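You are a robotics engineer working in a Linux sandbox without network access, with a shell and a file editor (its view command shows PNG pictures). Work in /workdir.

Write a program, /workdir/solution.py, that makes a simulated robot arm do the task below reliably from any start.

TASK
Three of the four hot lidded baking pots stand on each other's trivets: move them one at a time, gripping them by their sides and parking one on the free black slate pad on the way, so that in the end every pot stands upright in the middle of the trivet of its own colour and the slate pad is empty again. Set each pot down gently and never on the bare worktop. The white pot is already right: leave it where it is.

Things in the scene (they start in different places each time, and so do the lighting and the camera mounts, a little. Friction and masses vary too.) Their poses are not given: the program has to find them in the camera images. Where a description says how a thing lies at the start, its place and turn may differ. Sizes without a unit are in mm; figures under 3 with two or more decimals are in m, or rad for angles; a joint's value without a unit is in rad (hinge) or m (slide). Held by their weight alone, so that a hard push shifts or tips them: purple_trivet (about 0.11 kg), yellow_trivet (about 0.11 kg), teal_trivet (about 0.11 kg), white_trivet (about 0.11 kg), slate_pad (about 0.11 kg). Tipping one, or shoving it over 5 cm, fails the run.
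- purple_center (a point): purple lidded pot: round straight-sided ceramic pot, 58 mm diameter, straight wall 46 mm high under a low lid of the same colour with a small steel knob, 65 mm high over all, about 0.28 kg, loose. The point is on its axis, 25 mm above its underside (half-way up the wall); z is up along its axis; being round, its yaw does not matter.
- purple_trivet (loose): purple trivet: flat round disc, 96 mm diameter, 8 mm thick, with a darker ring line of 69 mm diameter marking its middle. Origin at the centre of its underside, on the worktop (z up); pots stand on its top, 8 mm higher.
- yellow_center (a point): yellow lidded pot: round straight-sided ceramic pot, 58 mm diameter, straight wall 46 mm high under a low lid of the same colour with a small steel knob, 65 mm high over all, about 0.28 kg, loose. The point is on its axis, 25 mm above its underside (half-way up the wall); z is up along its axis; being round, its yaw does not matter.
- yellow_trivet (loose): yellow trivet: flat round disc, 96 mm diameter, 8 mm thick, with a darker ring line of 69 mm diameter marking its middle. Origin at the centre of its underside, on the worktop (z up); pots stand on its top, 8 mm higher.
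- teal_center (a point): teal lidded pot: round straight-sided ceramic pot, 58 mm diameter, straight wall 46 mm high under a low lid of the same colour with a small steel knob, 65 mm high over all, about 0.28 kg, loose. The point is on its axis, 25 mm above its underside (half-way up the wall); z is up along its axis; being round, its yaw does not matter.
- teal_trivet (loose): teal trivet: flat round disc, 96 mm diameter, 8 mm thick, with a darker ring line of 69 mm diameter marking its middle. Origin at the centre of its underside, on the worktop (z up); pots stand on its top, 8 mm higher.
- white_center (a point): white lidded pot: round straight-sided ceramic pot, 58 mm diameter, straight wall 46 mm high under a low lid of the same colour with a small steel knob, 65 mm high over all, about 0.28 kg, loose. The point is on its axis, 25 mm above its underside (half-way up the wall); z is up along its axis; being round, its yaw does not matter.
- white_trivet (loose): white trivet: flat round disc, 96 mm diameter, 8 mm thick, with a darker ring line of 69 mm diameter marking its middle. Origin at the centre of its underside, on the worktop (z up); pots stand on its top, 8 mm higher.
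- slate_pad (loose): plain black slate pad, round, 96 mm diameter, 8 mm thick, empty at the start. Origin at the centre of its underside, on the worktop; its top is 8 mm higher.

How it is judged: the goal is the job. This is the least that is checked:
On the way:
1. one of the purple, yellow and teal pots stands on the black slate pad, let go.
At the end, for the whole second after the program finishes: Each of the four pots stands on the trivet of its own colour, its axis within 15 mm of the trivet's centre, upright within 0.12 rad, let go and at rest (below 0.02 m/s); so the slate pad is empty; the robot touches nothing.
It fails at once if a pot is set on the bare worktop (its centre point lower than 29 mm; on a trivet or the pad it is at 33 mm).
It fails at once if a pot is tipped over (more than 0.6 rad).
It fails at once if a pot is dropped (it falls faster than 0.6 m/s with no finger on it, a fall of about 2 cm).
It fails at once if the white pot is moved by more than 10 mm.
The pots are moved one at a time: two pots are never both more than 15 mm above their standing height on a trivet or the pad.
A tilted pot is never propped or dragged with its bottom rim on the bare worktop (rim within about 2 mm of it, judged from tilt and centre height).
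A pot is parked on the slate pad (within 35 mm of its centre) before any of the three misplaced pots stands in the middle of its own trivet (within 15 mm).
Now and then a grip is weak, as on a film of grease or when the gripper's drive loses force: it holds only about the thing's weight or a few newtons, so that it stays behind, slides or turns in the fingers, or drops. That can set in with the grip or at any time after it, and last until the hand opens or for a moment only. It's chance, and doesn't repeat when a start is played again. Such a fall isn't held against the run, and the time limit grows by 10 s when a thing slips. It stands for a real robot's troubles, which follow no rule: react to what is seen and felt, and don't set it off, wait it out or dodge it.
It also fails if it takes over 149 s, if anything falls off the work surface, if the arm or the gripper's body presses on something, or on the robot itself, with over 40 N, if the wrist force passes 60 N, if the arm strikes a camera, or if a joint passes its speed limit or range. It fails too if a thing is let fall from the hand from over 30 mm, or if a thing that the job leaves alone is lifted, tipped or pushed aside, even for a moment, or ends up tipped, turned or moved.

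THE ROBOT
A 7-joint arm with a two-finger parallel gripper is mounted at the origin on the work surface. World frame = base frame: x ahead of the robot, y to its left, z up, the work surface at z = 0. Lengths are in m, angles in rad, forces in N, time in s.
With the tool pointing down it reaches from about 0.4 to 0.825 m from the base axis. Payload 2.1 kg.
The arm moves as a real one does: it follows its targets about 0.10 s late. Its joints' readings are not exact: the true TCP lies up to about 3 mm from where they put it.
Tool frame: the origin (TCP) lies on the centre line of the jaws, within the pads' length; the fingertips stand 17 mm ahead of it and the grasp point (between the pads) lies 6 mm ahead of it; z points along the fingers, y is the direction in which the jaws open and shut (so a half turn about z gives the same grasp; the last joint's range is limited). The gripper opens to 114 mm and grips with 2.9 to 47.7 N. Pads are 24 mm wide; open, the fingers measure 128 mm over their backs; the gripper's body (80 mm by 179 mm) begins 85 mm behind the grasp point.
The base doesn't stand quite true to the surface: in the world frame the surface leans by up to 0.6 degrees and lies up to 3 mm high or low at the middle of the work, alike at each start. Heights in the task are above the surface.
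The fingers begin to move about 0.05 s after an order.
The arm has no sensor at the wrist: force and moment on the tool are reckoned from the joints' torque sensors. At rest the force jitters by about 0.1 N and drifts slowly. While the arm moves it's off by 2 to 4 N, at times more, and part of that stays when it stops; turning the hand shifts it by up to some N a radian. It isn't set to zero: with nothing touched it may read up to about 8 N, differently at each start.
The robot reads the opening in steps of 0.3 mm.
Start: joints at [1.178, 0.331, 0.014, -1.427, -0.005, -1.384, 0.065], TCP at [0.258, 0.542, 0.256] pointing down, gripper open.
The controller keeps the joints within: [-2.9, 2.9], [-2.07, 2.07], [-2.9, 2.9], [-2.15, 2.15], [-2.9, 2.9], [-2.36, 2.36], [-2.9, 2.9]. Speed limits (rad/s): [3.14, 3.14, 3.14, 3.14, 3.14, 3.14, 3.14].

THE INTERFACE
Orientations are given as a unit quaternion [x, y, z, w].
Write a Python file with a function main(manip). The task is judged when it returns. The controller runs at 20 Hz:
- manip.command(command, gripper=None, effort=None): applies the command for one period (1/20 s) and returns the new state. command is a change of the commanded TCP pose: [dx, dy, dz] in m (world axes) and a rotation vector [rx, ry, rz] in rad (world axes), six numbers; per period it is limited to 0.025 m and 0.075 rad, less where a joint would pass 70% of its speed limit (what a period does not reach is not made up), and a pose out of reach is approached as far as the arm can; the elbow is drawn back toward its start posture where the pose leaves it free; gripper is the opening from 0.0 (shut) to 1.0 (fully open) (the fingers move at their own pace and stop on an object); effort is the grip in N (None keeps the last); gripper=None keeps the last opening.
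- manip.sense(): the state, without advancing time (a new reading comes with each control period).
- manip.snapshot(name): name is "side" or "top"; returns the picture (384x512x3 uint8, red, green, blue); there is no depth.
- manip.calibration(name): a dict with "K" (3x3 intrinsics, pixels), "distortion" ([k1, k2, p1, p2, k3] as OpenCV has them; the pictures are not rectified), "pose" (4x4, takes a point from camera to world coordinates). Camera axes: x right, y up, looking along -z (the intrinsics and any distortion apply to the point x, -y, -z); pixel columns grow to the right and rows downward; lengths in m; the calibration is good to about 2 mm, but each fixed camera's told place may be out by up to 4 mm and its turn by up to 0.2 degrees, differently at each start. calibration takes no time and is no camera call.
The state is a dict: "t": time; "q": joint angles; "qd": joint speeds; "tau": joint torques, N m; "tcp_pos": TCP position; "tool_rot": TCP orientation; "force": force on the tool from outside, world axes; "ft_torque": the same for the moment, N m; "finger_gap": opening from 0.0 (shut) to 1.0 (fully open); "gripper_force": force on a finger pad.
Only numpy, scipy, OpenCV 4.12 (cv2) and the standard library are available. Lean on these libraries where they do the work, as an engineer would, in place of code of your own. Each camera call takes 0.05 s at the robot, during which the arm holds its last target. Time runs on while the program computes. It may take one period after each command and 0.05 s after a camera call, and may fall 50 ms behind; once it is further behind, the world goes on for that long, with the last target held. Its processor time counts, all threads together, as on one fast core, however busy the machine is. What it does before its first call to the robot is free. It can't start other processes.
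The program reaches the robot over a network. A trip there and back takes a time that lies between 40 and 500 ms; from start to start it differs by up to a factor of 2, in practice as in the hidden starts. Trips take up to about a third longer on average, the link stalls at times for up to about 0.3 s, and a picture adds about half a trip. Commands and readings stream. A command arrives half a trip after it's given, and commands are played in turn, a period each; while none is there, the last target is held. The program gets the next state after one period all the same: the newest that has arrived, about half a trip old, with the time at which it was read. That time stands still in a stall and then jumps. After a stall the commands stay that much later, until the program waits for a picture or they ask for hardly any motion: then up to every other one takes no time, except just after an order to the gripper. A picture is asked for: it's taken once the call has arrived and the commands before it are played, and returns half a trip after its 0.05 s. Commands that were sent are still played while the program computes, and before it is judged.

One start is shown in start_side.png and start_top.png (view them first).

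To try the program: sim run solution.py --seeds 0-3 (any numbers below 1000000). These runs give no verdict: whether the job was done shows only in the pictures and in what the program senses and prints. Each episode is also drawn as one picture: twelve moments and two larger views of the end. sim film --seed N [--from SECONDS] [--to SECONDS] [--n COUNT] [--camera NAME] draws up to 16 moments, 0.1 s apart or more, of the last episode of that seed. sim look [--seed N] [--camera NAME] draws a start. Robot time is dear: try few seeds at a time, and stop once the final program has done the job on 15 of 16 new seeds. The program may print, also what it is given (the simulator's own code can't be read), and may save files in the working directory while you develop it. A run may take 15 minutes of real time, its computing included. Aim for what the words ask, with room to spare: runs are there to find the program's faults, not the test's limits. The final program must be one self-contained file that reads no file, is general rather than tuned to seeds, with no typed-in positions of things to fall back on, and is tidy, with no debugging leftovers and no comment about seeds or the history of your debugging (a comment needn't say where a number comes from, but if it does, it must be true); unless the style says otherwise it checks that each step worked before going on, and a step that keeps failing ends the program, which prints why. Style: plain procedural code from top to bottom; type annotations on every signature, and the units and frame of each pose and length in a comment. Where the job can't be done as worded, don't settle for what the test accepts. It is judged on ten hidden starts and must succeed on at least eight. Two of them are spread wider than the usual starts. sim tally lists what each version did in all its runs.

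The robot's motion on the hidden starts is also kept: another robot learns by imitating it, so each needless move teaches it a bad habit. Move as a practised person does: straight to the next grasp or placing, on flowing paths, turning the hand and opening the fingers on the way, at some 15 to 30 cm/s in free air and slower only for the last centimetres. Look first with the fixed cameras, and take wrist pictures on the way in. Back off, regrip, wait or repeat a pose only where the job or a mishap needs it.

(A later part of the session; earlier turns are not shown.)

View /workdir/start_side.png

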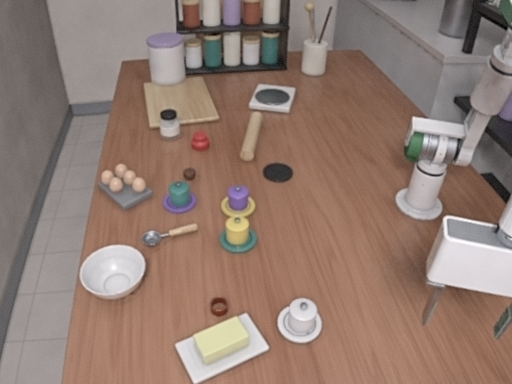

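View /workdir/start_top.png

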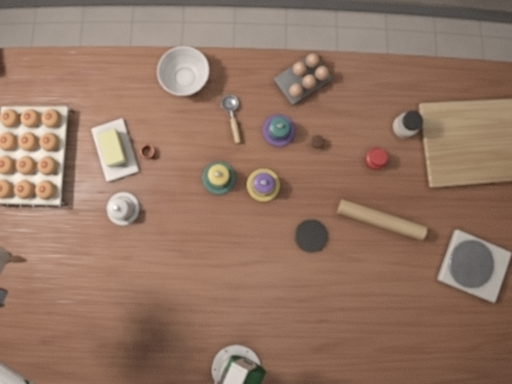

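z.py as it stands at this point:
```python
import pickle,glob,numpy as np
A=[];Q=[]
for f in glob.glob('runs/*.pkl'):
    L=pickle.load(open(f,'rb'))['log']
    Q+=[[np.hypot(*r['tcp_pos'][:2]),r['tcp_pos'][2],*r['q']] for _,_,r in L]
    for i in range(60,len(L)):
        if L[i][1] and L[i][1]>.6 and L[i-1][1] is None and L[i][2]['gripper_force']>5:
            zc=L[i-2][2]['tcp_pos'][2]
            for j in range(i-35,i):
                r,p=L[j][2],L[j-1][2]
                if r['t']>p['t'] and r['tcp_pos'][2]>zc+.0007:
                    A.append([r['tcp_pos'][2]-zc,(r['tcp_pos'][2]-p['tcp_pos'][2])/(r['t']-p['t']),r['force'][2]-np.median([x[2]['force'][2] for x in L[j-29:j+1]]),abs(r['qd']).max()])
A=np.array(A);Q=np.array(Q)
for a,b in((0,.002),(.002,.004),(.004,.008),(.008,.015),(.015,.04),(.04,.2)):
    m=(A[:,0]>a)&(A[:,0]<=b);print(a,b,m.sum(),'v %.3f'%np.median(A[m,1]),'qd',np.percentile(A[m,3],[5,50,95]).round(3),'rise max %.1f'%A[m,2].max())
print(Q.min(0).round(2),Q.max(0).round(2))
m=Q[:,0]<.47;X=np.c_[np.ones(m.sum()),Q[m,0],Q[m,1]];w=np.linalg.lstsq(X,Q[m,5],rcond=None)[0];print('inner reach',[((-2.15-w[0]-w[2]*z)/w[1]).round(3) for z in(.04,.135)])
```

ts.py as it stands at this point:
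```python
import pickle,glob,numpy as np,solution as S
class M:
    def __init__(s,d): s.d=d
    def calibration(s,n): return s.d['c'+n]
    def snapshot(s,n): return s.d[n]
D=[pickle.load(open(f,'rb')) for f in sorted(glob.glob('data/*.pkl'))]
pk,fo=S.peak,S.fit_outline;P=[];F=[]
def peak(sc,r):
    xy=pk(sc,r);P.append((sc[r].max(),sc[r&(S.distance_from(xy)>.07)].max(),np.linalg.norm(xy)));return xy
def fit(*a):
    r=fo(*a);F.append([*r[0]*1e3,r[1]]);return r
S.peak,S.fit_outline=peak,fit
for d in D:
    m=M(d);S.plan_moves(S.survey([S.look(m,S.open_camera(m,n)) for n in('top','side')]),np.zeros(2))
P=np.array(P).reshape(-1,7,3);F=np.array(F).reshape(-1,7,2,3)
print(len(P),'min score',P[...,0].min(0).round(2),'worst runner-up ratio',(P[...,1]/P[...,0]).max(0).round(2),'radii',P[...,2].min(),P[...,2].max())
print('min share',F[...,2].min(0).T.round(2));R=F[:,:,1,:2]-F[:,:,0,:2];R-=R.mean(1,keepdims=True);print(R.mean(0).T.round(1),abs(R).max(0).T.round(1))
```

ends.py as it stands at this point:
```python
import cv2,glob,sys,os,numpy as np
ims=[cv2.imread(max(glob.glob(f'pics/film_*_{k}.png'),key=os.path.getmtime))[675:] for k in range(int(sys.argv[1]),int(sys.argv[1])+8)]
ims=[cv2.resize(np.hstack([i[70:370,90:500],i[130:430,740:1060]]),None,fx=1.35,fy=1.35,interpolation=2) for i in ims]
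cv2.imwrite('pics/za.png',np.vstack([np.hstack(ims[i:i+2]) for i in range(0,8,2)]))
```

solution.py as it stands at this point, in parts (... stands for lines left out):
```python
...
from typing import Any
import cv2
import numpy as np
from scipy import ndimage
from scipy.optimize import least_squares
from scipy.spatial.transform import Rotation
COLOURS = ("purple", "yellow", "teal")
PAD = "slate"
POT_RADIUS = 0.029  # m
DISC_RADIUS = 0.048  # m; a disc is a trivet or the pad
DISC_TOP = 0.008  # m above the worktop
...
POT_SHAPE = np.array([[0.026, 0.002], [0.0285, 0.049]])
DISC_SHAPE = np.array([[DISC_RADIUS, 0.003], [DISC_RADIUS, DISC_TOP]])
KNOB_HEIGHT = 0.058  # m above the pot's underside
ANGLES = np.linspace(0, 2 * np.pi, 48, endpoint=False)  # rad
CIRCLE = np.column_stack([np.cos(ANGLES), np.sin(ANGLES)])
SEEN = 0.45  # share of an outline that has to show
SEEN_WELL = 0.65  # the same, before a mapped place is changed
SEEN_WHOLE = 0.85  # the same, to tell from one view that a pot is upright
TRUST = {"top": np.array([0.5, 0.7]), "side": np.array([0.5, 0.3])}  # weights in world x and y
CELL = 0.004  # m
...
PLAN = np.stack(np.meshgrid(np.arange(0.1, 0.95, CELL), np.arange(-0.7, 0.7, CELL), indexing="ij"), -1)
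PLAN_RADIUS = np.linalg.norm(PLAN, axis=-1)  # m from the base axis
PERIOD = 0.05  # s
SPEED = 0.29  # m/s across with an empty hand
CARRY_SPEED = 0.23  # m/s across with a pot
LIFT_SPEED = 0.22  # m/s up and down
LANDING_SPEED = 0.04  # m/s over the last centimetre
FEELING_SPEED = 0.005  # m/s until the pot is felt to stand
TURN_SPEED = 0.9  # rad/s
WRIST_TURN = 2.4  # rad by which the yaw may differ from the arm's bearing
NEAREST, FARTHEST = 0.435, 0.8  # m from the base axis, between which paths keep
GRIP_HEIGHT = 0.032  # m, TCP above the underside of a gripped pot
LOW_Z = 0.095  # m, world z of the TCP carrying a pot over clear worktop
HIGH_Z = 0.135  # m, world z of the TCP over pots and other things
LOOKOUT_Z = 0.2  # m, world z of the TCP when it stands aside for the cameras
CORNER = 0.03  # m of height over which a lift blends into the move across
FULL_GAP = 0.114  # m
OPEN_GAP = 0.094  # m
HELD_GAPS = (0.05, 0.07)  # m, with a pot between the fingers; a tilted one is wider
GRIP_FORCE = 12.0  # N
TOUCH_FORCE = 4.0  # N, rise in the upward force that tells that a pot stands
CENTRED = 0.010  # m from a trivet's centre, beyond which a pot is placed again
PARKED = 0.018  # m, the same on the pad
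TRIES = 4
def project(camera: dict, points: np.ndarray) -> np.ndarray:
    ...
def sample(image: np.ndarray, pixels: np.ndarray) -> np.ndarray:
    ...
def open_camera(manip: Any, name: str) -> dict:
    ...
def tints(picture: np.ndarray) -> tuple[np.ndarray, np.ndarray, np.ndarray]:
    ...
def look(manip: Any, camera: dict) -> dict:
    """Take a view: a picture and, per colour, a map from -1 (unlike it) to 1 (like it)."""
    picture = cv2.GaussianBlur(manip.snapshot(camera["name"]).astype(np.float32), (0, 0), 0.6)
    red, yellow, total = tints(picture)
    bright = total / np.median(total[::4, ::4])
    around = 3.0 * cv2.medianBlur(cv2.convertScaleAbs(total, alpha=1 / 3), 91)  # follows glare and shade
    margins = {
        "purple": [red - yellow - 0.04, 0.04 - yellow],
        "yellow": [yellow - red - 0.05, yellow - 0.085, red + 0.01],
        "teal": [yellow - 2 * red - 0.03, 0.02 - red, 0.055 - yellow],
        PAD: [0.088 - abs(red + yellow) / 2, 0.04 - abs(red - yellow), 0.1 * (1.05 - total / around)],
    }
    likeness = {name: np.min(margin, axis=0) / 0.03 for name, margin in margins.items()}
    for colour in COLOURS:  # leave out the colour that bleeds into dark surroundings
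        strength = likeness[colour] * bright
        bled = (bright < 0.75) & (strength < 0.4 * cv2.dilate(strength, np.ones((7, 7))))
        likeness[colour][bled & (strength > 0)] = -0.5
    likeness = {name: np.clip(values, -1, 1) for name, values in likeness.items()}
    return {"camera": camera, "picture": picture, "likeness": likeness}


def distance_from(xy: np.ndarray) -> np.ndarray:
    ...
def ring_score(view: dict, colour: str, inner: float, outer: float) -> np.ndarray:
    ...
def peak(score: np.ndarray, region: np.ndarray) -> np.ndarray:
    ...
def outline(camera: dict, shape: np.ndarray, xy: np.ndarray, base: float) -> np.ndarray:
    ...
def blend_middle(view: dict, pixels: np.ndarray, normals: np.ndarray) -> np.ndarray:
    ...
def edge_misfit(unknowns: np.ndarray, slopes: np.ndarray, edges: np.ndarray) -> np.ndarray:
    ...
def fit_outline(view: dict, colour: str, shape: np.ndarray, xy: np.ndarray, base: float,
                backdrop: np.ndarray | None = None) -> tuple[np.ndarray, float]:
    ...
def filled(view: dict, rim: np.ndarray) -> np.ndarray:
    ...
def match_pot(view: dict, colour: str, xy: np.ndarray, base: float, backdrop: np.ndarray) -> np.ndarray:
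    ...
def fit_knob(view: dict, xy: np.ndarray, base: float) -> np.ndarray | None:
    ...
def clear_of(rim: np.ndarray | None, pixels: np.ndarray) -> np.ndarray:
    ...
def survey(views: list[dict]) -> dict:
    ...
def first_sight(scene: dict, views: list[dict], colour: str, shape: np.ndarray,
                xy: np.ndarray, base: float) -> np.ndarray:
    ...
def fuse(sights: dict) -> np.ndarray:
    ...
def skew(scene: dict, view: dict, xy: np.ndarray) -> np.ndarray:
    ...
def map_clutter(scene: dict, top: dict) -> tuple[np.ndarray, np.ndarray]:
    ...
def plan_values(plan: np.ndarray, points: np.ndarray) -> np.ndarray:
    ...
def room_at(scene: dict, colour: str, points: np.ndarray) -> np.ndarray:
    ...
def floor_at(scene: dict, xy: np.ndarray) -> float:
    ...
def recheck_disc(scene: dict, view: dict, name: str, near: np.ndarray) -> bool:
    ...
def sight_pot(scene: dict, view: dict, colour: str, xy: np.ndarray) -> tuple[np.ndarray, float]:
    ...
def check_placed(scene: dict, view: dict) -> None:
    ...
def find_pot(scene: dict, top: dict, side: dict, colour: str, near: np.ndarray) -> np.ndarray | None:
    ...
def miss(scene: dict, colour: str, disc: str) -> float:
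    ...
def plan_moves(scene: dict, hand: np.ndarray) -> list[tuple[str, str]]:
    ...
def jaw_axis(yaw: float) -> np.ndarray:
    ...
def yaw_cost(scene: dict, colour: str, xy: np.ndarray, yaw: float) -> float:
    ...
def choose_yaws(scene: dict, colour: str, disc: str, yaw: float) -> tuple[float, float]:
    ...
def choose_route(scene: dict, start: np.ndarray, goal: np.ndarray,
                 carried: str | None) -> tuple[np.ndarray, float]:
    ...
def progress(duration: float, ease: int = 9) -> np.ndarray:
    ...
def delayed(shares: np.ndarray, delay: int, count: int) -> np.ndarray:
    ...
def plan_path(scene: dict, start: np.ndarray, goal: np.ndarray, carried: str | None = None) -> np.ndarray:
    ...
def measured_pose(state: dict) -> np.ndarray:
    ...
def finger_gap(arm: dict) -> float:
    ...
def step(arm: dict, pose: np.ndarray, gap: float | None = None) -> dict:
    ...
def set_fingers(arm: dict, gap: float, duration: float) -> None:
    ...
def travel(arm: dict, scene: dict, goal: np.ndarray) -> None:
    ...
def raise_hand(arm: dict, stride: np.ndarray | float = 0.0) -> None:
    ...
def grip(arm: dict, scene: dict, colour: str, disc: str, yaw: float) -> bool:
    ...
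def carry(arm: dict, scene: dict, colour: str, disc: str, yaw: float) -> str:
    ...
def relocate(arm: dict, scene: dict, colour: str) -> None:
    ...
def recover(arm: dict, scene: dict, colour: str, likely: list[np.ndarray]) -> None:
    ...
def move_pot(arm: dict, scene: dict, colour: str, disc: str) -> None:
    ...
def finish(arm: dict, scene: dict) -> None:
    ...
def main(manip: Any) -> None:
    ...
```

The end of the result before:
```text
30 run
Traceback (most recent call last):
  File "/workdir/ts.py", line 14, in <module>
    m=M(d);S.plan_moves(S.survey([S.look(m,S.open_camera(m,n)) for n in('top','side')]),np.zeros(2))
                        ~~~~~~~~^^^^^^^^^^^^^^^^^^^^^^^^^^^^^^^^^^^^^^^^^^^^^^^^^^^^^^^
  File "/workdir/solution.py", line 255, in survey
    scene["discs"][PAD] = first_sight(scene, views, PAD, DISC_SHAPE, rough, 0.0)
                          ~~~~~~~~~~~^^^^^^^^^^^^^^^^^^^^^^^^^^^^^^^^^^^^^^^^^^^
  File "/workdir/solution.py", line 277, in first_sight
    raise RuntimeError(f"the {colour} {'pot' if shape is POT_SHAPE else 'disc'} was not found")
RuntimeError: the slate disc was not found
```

```bash
cd /workdir; cat > z.py <<'E'
exec(open('ts.py').read().split('for d in D:')[0])
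ims=[]
for d in D:
    m=M(d);V=[S.look(m,S.open_camera(m,n)) for n in('top','side')];P.clear();F.clear()
    try: S.survey(V);bad=P[0][1]/P[0][0]>.7 or min(F[0][2],F[1][2])<.7
    except RuntimeError as e: bad=True
    if bad:
        print(np.round(P[0],2),np.round(F[:2],2).tolist());ims.append(np.hstack([x for v in V for x in(v['picture'].astype(np.uint8),np.dstack([(v['likeness']['slate']*127+128).astype(np.uint8)]*3))]))
S.cv2.imwrite('pics/za.png',np.vstack(ims[:4])[...,::-1])
E
python3 z.py
```

View /workdir/pics/za.png

```text
[1.89 0.81 0.48] [[472.45, -85.74, 1.0], [476.29, -80.85, 0.62]]
[1.88 0.84 0.62] [[550.48, 292.64, 1.0], [554.28, 297.74, 0.4]]
[1.71 0.83 0.56] [[446.48, 350.39, 0.38], [447.02, 351.07, 0.27]]
[1.88 0.65 0.44] [[405.5, 171.4, 1.0], [405.01, 167.68, 0.48]]
[1.85 0.69 0.56] [[556.71, -2.67, 1.0], [556.37, 1.59, 0.46]]
[1.82 0.81 0.59] [[592.36, 53.69, 1.0], [594.71, 61.23, 0.23]]
[1.78 0.83 0.7 ] [[698.54, -96.91, 1.0], [701.31, -86.21, 0.48]]
[1.91 0.65 0.56] [[444.96, 351.67, 1.0], [445.61, 347.9, 0.5]]
[1.75 0.64 0.49] [[484.53, -61.64, 1.0], [482.68, -60.75, 0.21]]
```

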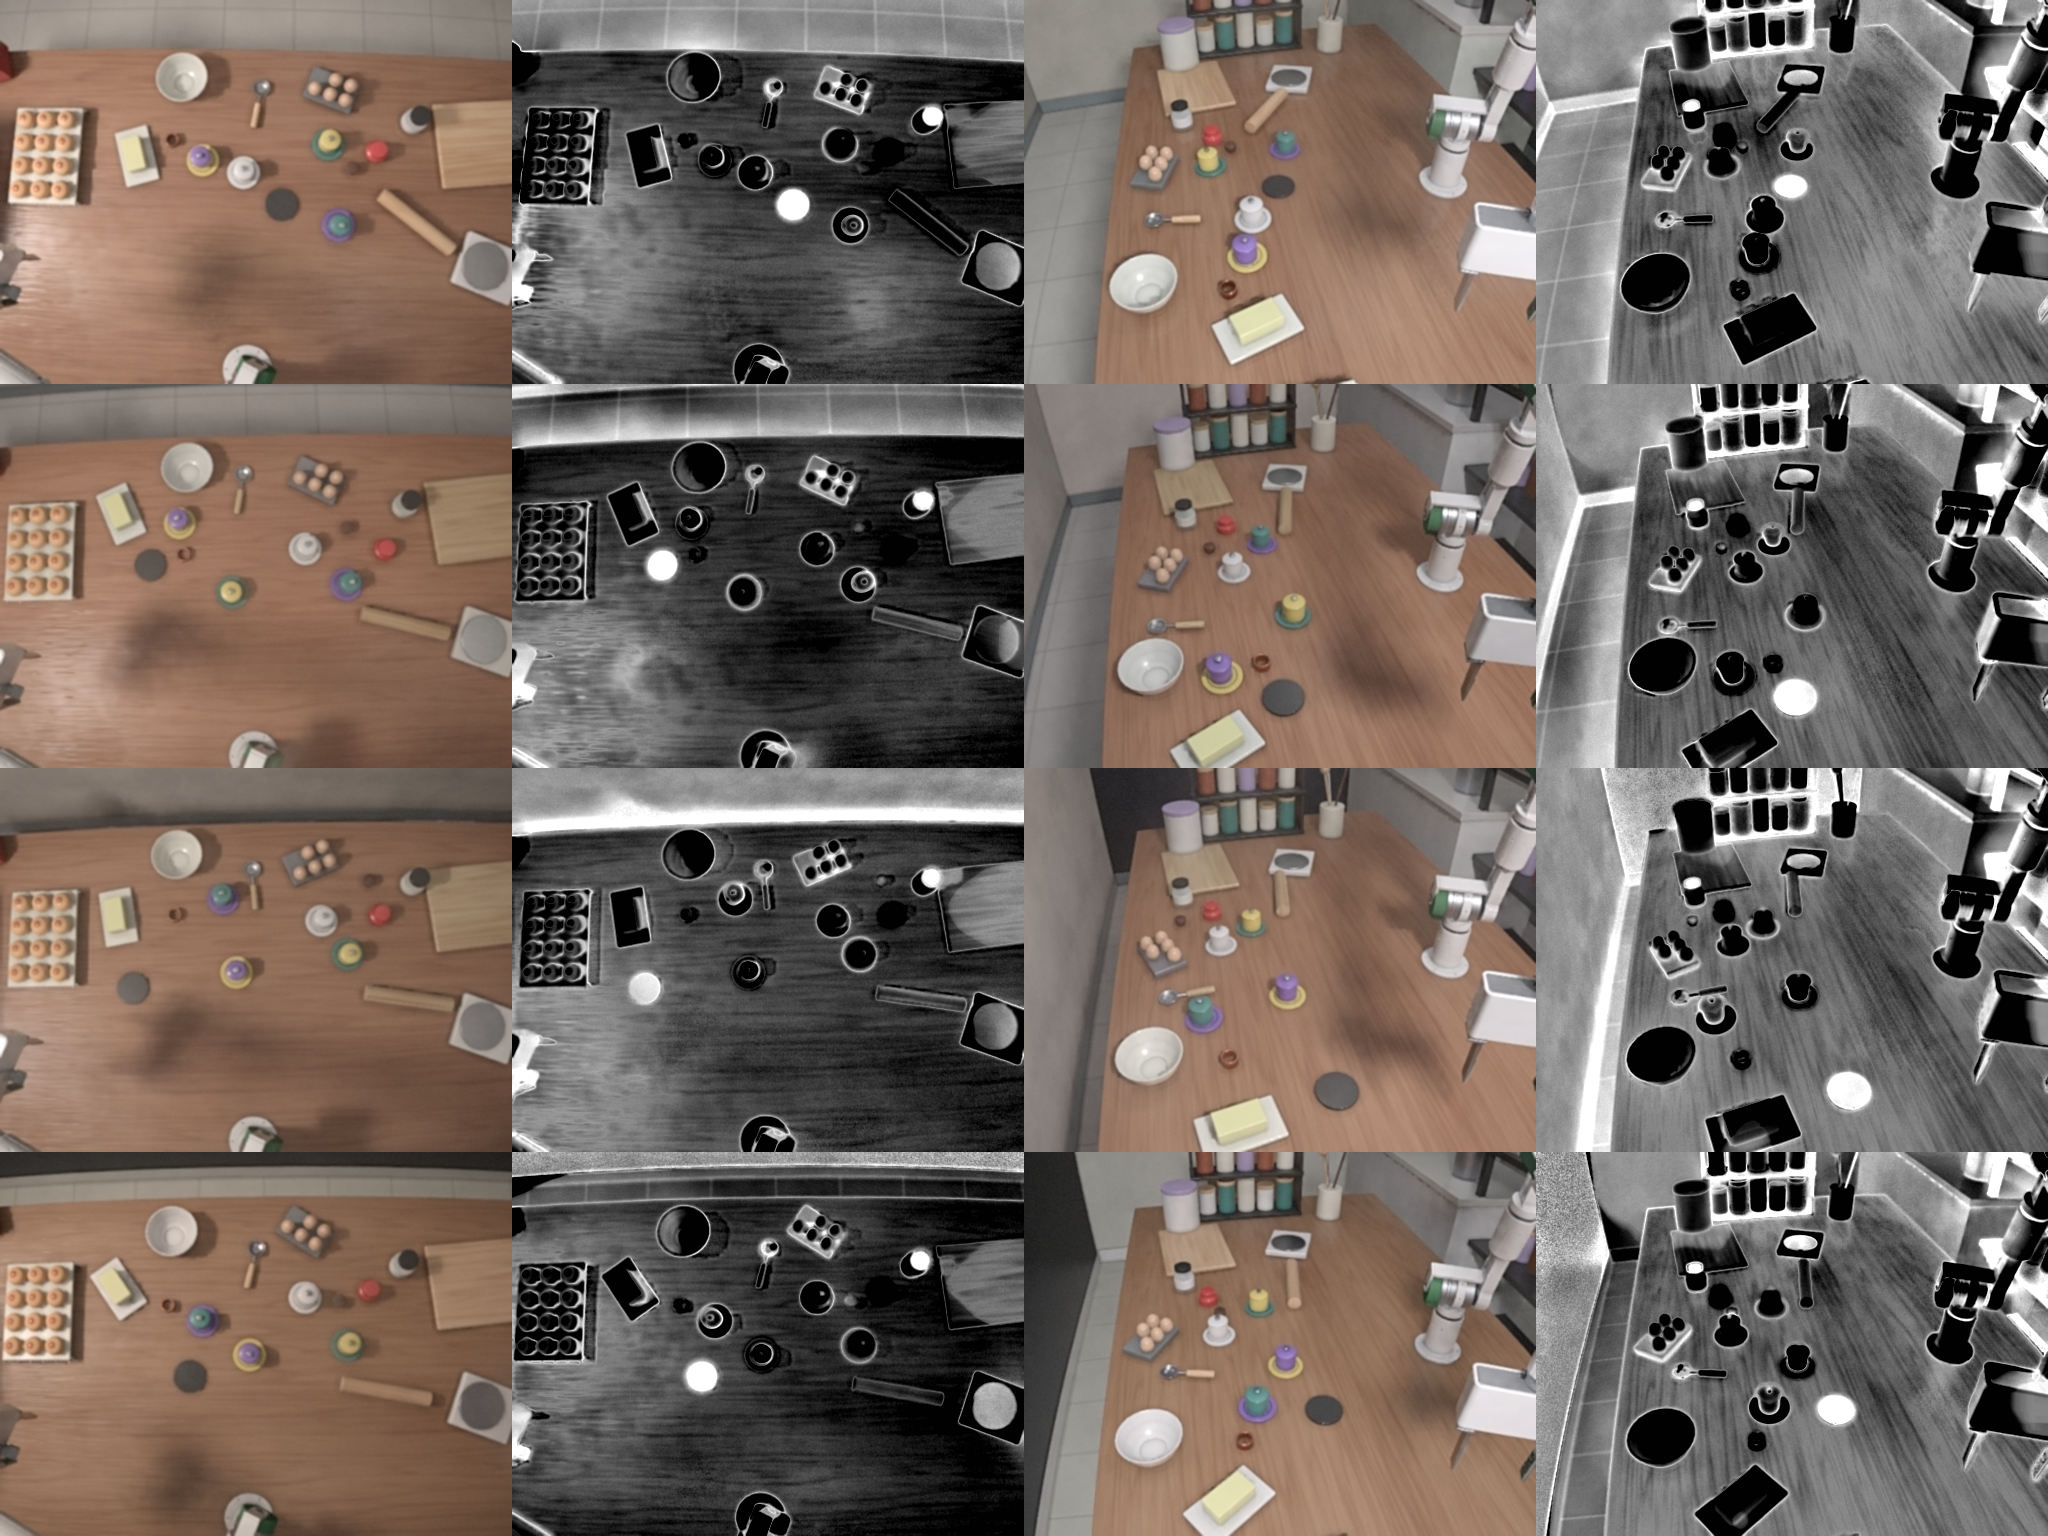

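```bash
cd /workdir; python3 - <<'E'
s=open('solution.py').read()
i=s.index("    around = 3.0");j=s.index("    margins = {")
s=s[:i]+'''    wood_red, wood_yellow, wood_total = tints(cv2.medianBlur(picture.astype(np.uint8), 91))
    greyer = 1 - abs(red + yellow) / np.maximum(wood_red + wood_yellow, 0.05)  # than the wood around
    darker = 1 - total / wood_total
'''+s[j:]
i=s.index("        PAD: [");j=s.index("\n",i)
s=s[:i]+"        PAD: [0.1 * (greyer - 0.15), 0.1 * (darker + 0.05), 0.1 * (greyer + darker - 0.45), 0.04 - abs(red - yellow)],"+s[j:]
open('solution.py','w').write(s)
E
python3 ts.py
```

```text
45 min score [1.56 0.57 0.23 0.15 0.82 0.78 0.81] worst runner-up ratio [0.51 0.08 0.14 0.37 0.   0.   0.  ] radii 0.42620183012277174 0.7244308110509939
min share [[0.98 0.73 0.67 0.54 0.94 0.83 0.62]
 [0.94 0.67 0.69 0.69 0.81 0.83 0.71]]
[[ 0.8  0.5  0.1 -0.3 -0.   0.  -1.1]
 [ 2.2 -0.  -0.9 -0.8 -0.3  0.  -0.2]] [[3.5 2.3 1.3 1.9 2.5 2.7 4.7]
 [4.6 3.9 4.  4.8 5.7 3.6 9.6]]
```

```bash
cd /workdir; awk 'length>120' solution.py; sim run solution.py --seeds 300-307 | grep -vE 'printed|drawn'; python3 ends.py 300
```

View /workdir/pics/za.png

```text
seed 300: ran (28.73 s, 0.21 s of it while the program computed)
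  peaks (forces smoothed over 0.04 s; joint_speed as a share of its limit): {'wrist_N': 10.47, 'joint_speed': 0.21}
    Done: the three pots stand within 3 mm of their trivets' centres.
seed 301: ran (37.76 s, 0.16 s of it while the program computed)
  peaks (forces smoothed over 0.04 s; joint_speed as a share of its limit): {'wrist_N': 16.55, 'joint_speed': 0.34}
    Done: the three pots stand within 3 mm of their trivets' centres.
seed 302: ran (31.1 s, 0.15 s of it while the program computed)
  peaks (forces smoothed over 0.04 s; joint_speed as a share of its limit): {'wrist_N': 15.12, 'joint_speed': 0.21}
    Done: the three pots stand within 3 mm of their trivets' centres.
seed 303: ran (31.92 s, 0.25 s of it while the program computed)
  peaks (forces smoothed over 0.04 s; joint_speed as a share of its limit): {'wrist_N': 11.88, 'joint_speed': 0.22}
    Done: the three pots stand within 2 mm of their trivets' centres.
seed 304: ran (32.91 s, 0.2 s of it while the program computed)
  peaks (forces smoothed over 0.04 s; joint_speed as a share of its limit): {'wrist_N': 13.35, 'joint_speed': 0.31}
    Done: the three pots stand within 3 mm of their trivets' centres.
seed 305: ran (30.16 s, 0.11 s of it while the program computed)
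  peaks (forces smoothed over 0.04 s; joint_speed as a share of its limit): {'wrist_N': 18.17, 'joint_speed': 0.22}
    Done: the three pots stand within 1 mm of their trivets' centres.
seed 306: ran (30.51 s, 0.2 s of it while the program computed)
  peaks (forces smoothed over 0.04 s; joint_speed as a share of its limit): {'wrist_N': 12.43, 'joint_speed': 0.27}
    Done: the three pots stand within 2 mm of their trivets' centres.
seed 307: ran (28.52 s, 0.23 s of it while the program computed)
  peaks (forces smoothed over 0.04 s; joint_speed as a share of its limit): {'wrist_N': 9.36, 'joint_speed': 0.23}
    Done: the three pots stand within 6 mm of their trivets' centres.
8 run
```

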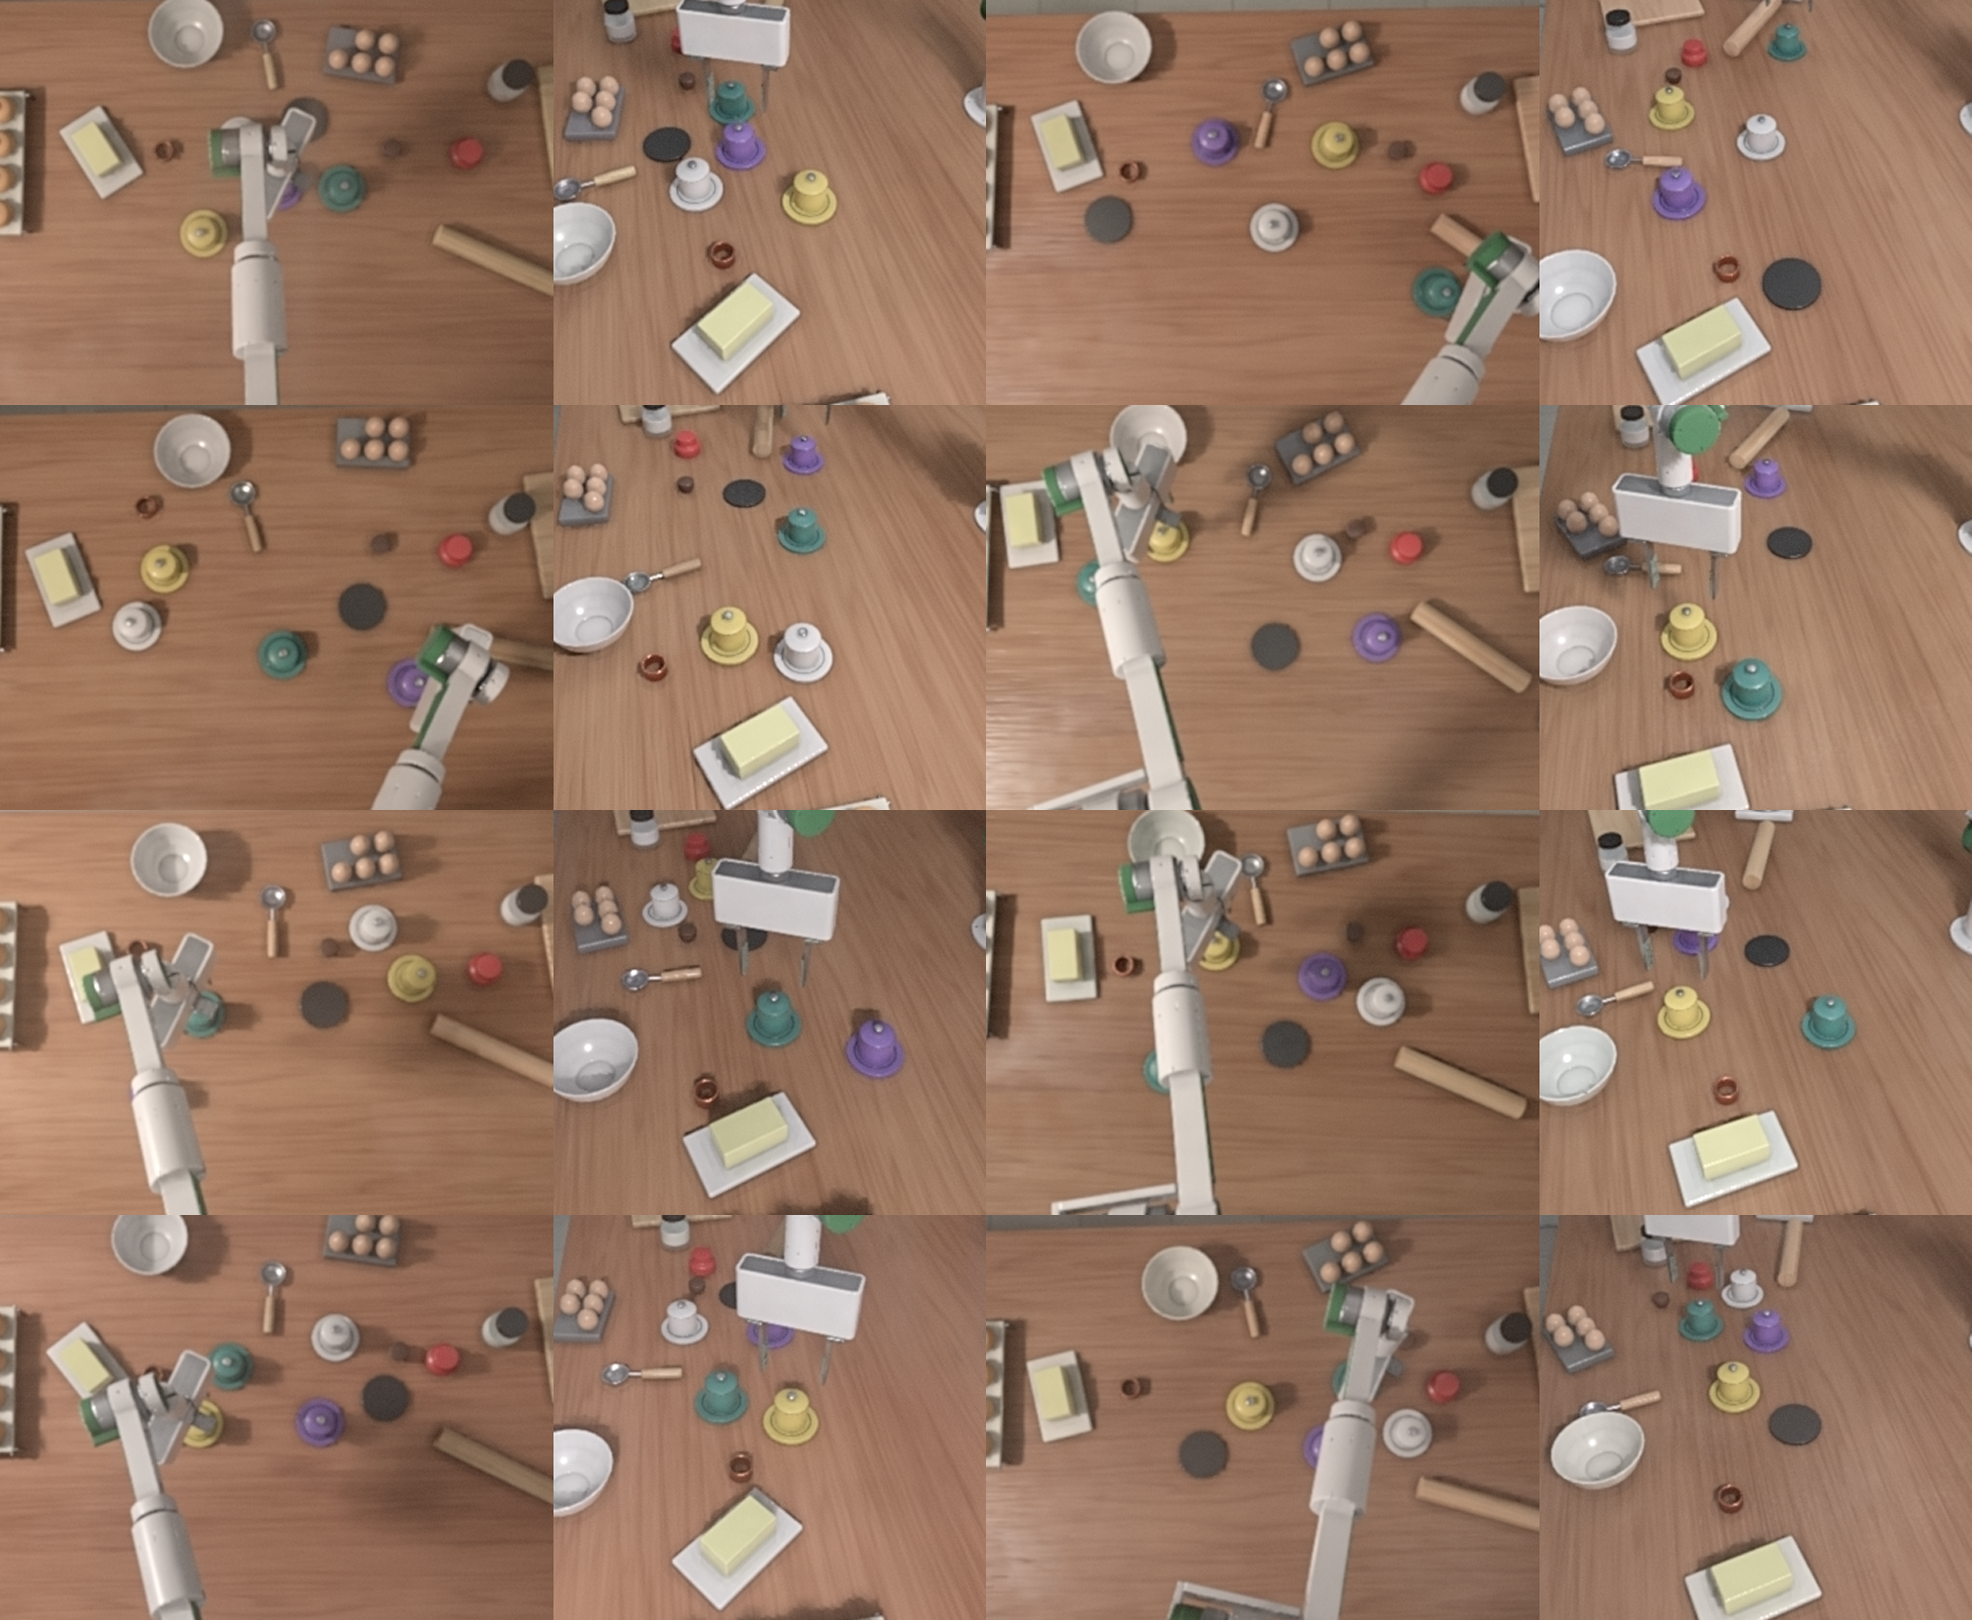

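```bash
cd /workdir; sim run solution.py --seeds 308-315 | grep -vE 'printed|drawn'; python3 ends.py 308; sim tally
```

View /workdir/pics/za.png

```text
seed 308: ran (34.75 s, 0.2 s of it while the program computed)
  peaks (forces smoothed over 0.04 s; joint_speed as a share of its limit): {'wrist_N': 12.16, 'joint_speed': 0.25}
    Done: the three pots stand within 3 mm of their trivets' centres.
seed 309: ran (32.42 s, 0.33 s of it while the program computed)
  peaks (forces smoothed over 0.04 s; joint_speed as a share of its limit): {'wrist_N': 13.06, 'joint_speed': 0.24}
    Done: the three pots stand within 2 mm of their trivets' centres.
seed 310: ran (33.43 s, 0.3 s of it while the program computed)
  peaks (forces smoothed over 0.04 s; joint_speed as a share of its limit): {'wrist_N': 13.83, 'joint_speed': 0.21}
    Done: the three pots stand within 4 mm of their trivets' centres.
seed 311: ran (32.27 s, 0.21 s of it while the program computed)
  peaks (forces smoothed over 0.04 s; joint_speed as a share of its limit): {'wrist_N': 16.22, 'joint_speed': 0.21}
    Done: the three pots stand within 2 mm of their trivets' centres.
seed 312: ran (31.6 s, 0.23 s of it while the program computed)
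  peaks (forces smoothed over 0.04 s; joint_speed as a share of its limit): {'wrist_N': 12.9, 'joint_speed': 0.25}
    Done: the three pots stand within 2 mm of their trivets' centres.
seed 313: ran (30.57 s, 0.21 s of it while the program computed)
  peaks (forces smoothed over 0.04 s; joint_speed as a share of its limit): {'wrist_N': 13.96, 'joint_speed': 0.25}
    Done: the three pots stand within 4 mm of their trivets' centres.
seed 314: ran (29.52 s, 0.23 s of it while the program computed)
  peaks (forces smoothed over 0.04 s; joint_speed as a share of its limit): {'wrist_N': 10.17, 'joint_speed': 0.24}
    Done: the three pots stand within 3 mm of their trivets' centres.
seed 315: ran (32.29 s, 0.16 s of it while the program computed)
  peaks (forces smoothed over 0.04 s; joint_speed as a share of its limit): {'wrist_N': 9.59, 'joint_speed': 0.25}
    Done: the three pots stand within 4 mm of their trivets' centres.
8 run
version 1, probe.py: 2 runs, on seeds 0-1; peak wrist force 0 N, highest fall 0 mm, largest shift of a thing to be left alone 0 mm
version 2, probe.py: 43 runs, on seeds 2-13,106,200-229; peak wrist force 0 N, highest fall 0 mm, largest shift of a thing to be left alone 0 mm
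version 3, exp.py: 1 runs, on seeds 2; peak wrist force 29 N, highest fall 0 mm, largest shift of a thing to be left alone 0 mm
version 4, dev.py: 3 runs, on seeds 0-2; peak wrist force 29 N, highest fall 0 mm, largest shift of a thing to be left alone 0 mm
version 5, dev.py: 4 runs, on seeds 3-6; peak wrist force 16 N, highest fall 0 mm, largest shift of a thing to be left alone 0 mm
version 6, dev.py: 2 runs, on seeds 3-4; peak wrist force 16 N, highest fall 47 mm, largest shift of a thing to be left alone 0 mm
version 7, dev.py: 6 runs, on seeds 20-25; peak wrist force 17 N, highest fall 0 mm, largest shift of a thing to be left alone 0 mm
version 8, dev.py: 3 runs, on seeds 5-7; peak wrist force 14 N, highest fall 70 mm, largest shift of a thing to be left alone 0 mm
version 9, dev.py: 1 runs, on seeds 5; peak wrist force 10 N, highest fall 59 mm, largest shift of a thing to be left alone 0 mm
version 10, dev.py: 1 runs, on seeds 5; peak wrist force 7 N, highest fall 49 mm, largest shift of a thing to be left alone 0 mm
version 11, solution.py: 8 runs, on seeds 100-107; peak wrist force 18 N, highest fall 0 mm, largest shift of a thing to be left alone 0 mm
version 12, solution.py as it stands: 16 runs, on seeds 300-315; peak wrist force 18 N, highest fall 0 mm, largest shift of a thing to be left alone 0 mm
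```

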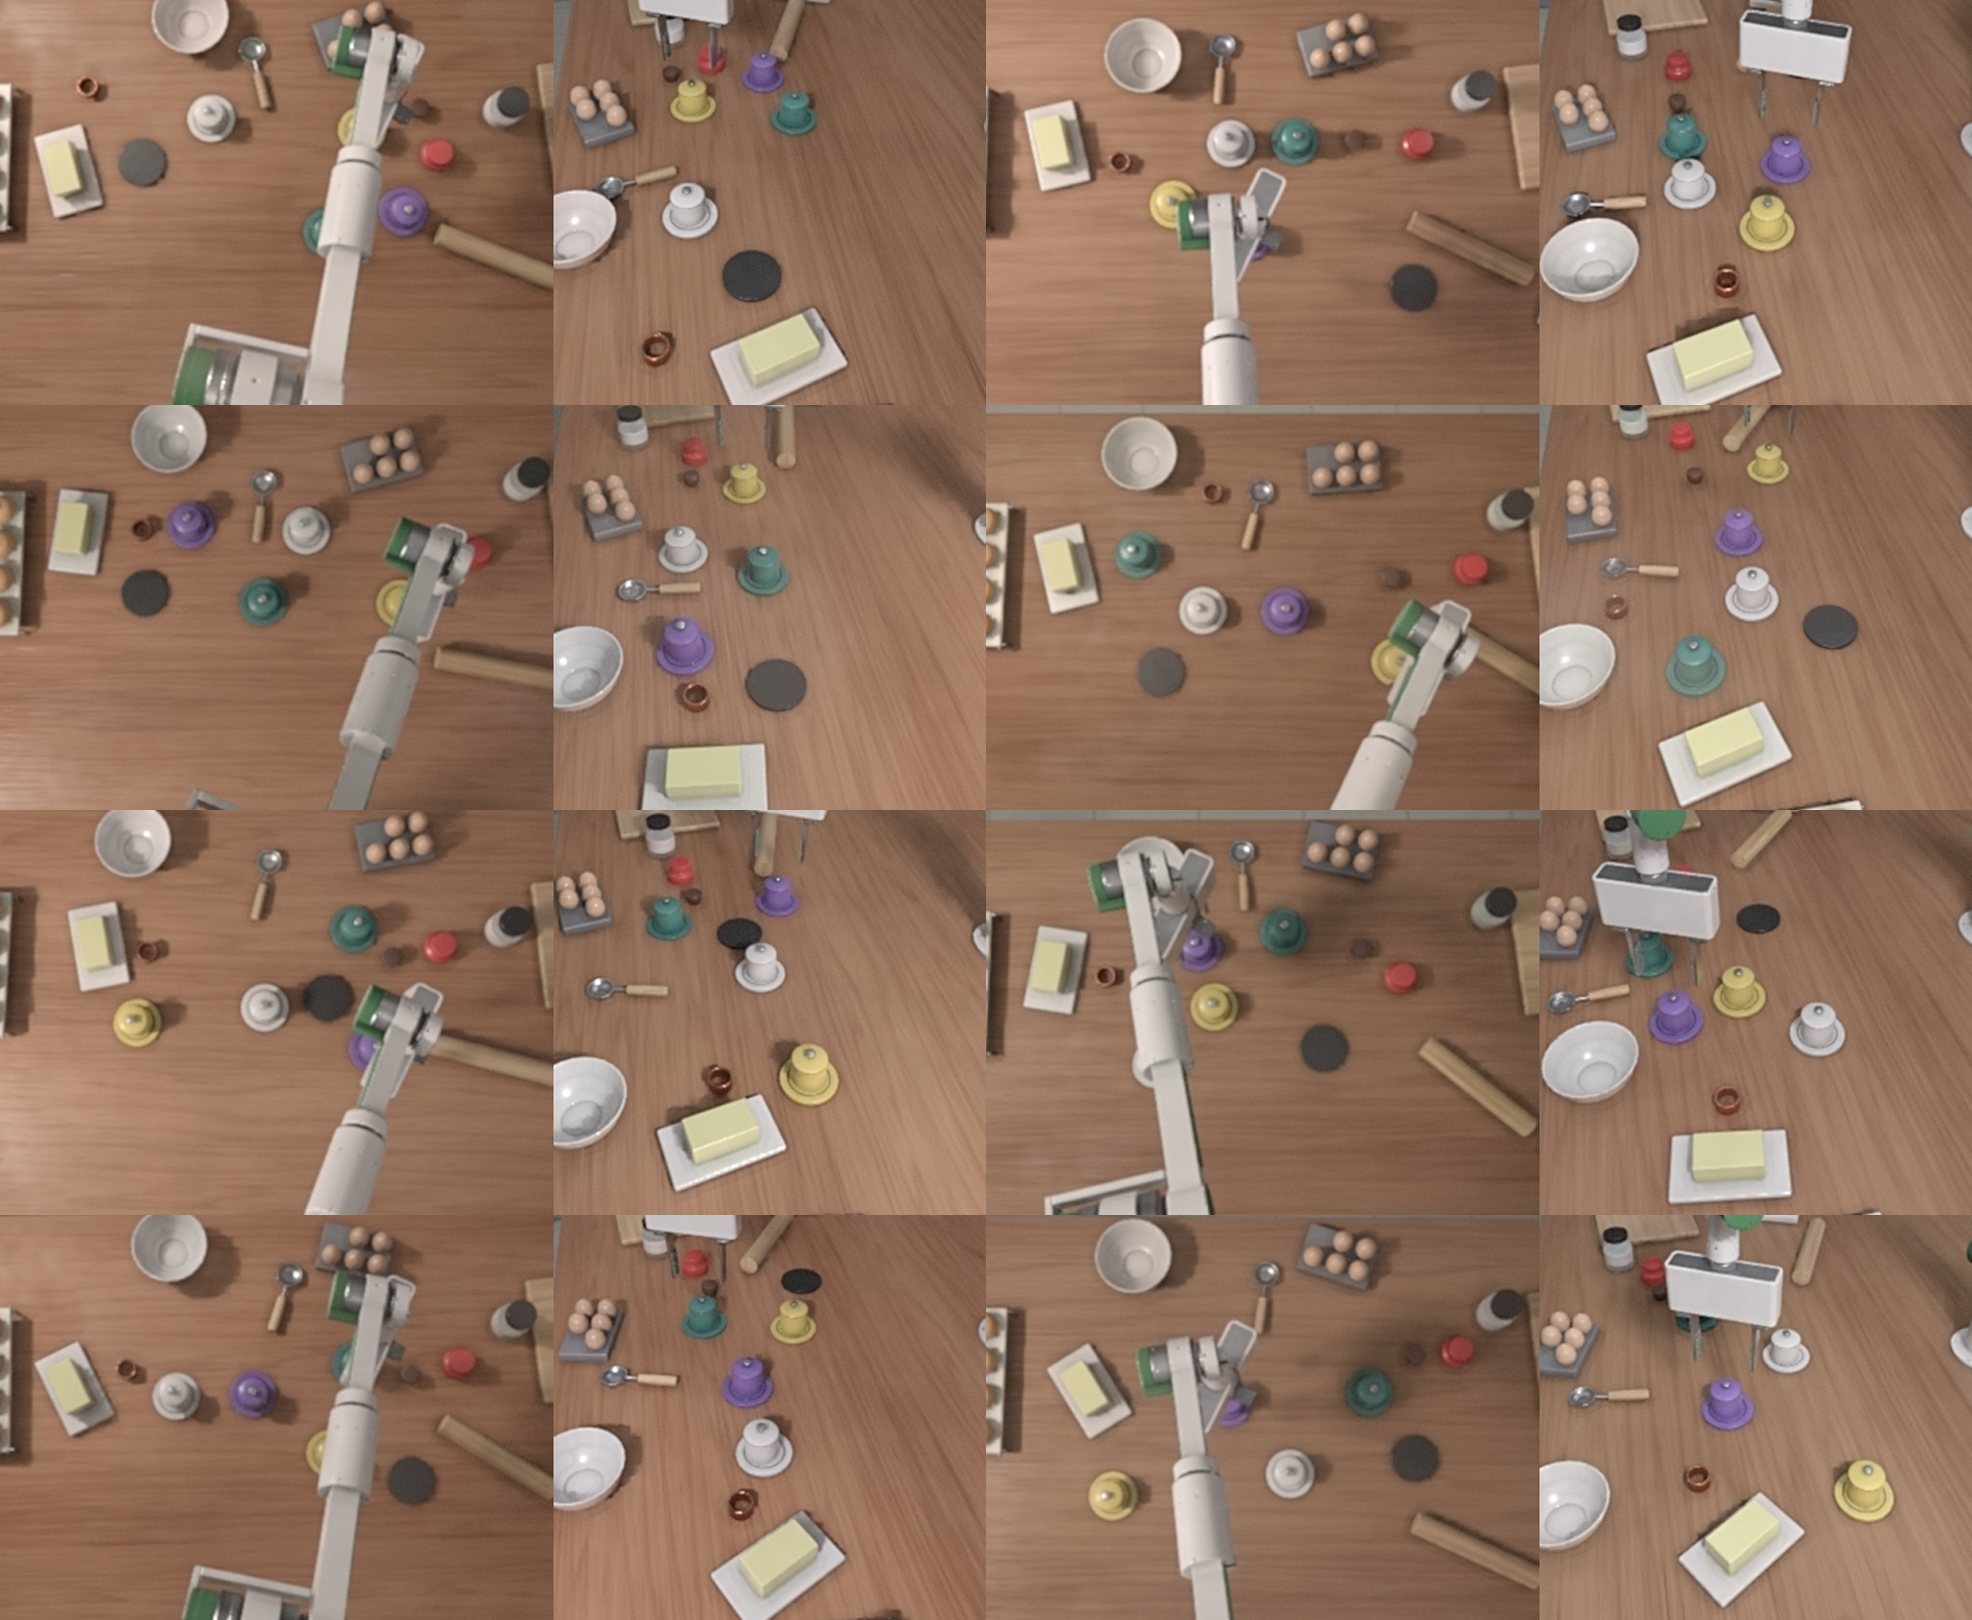

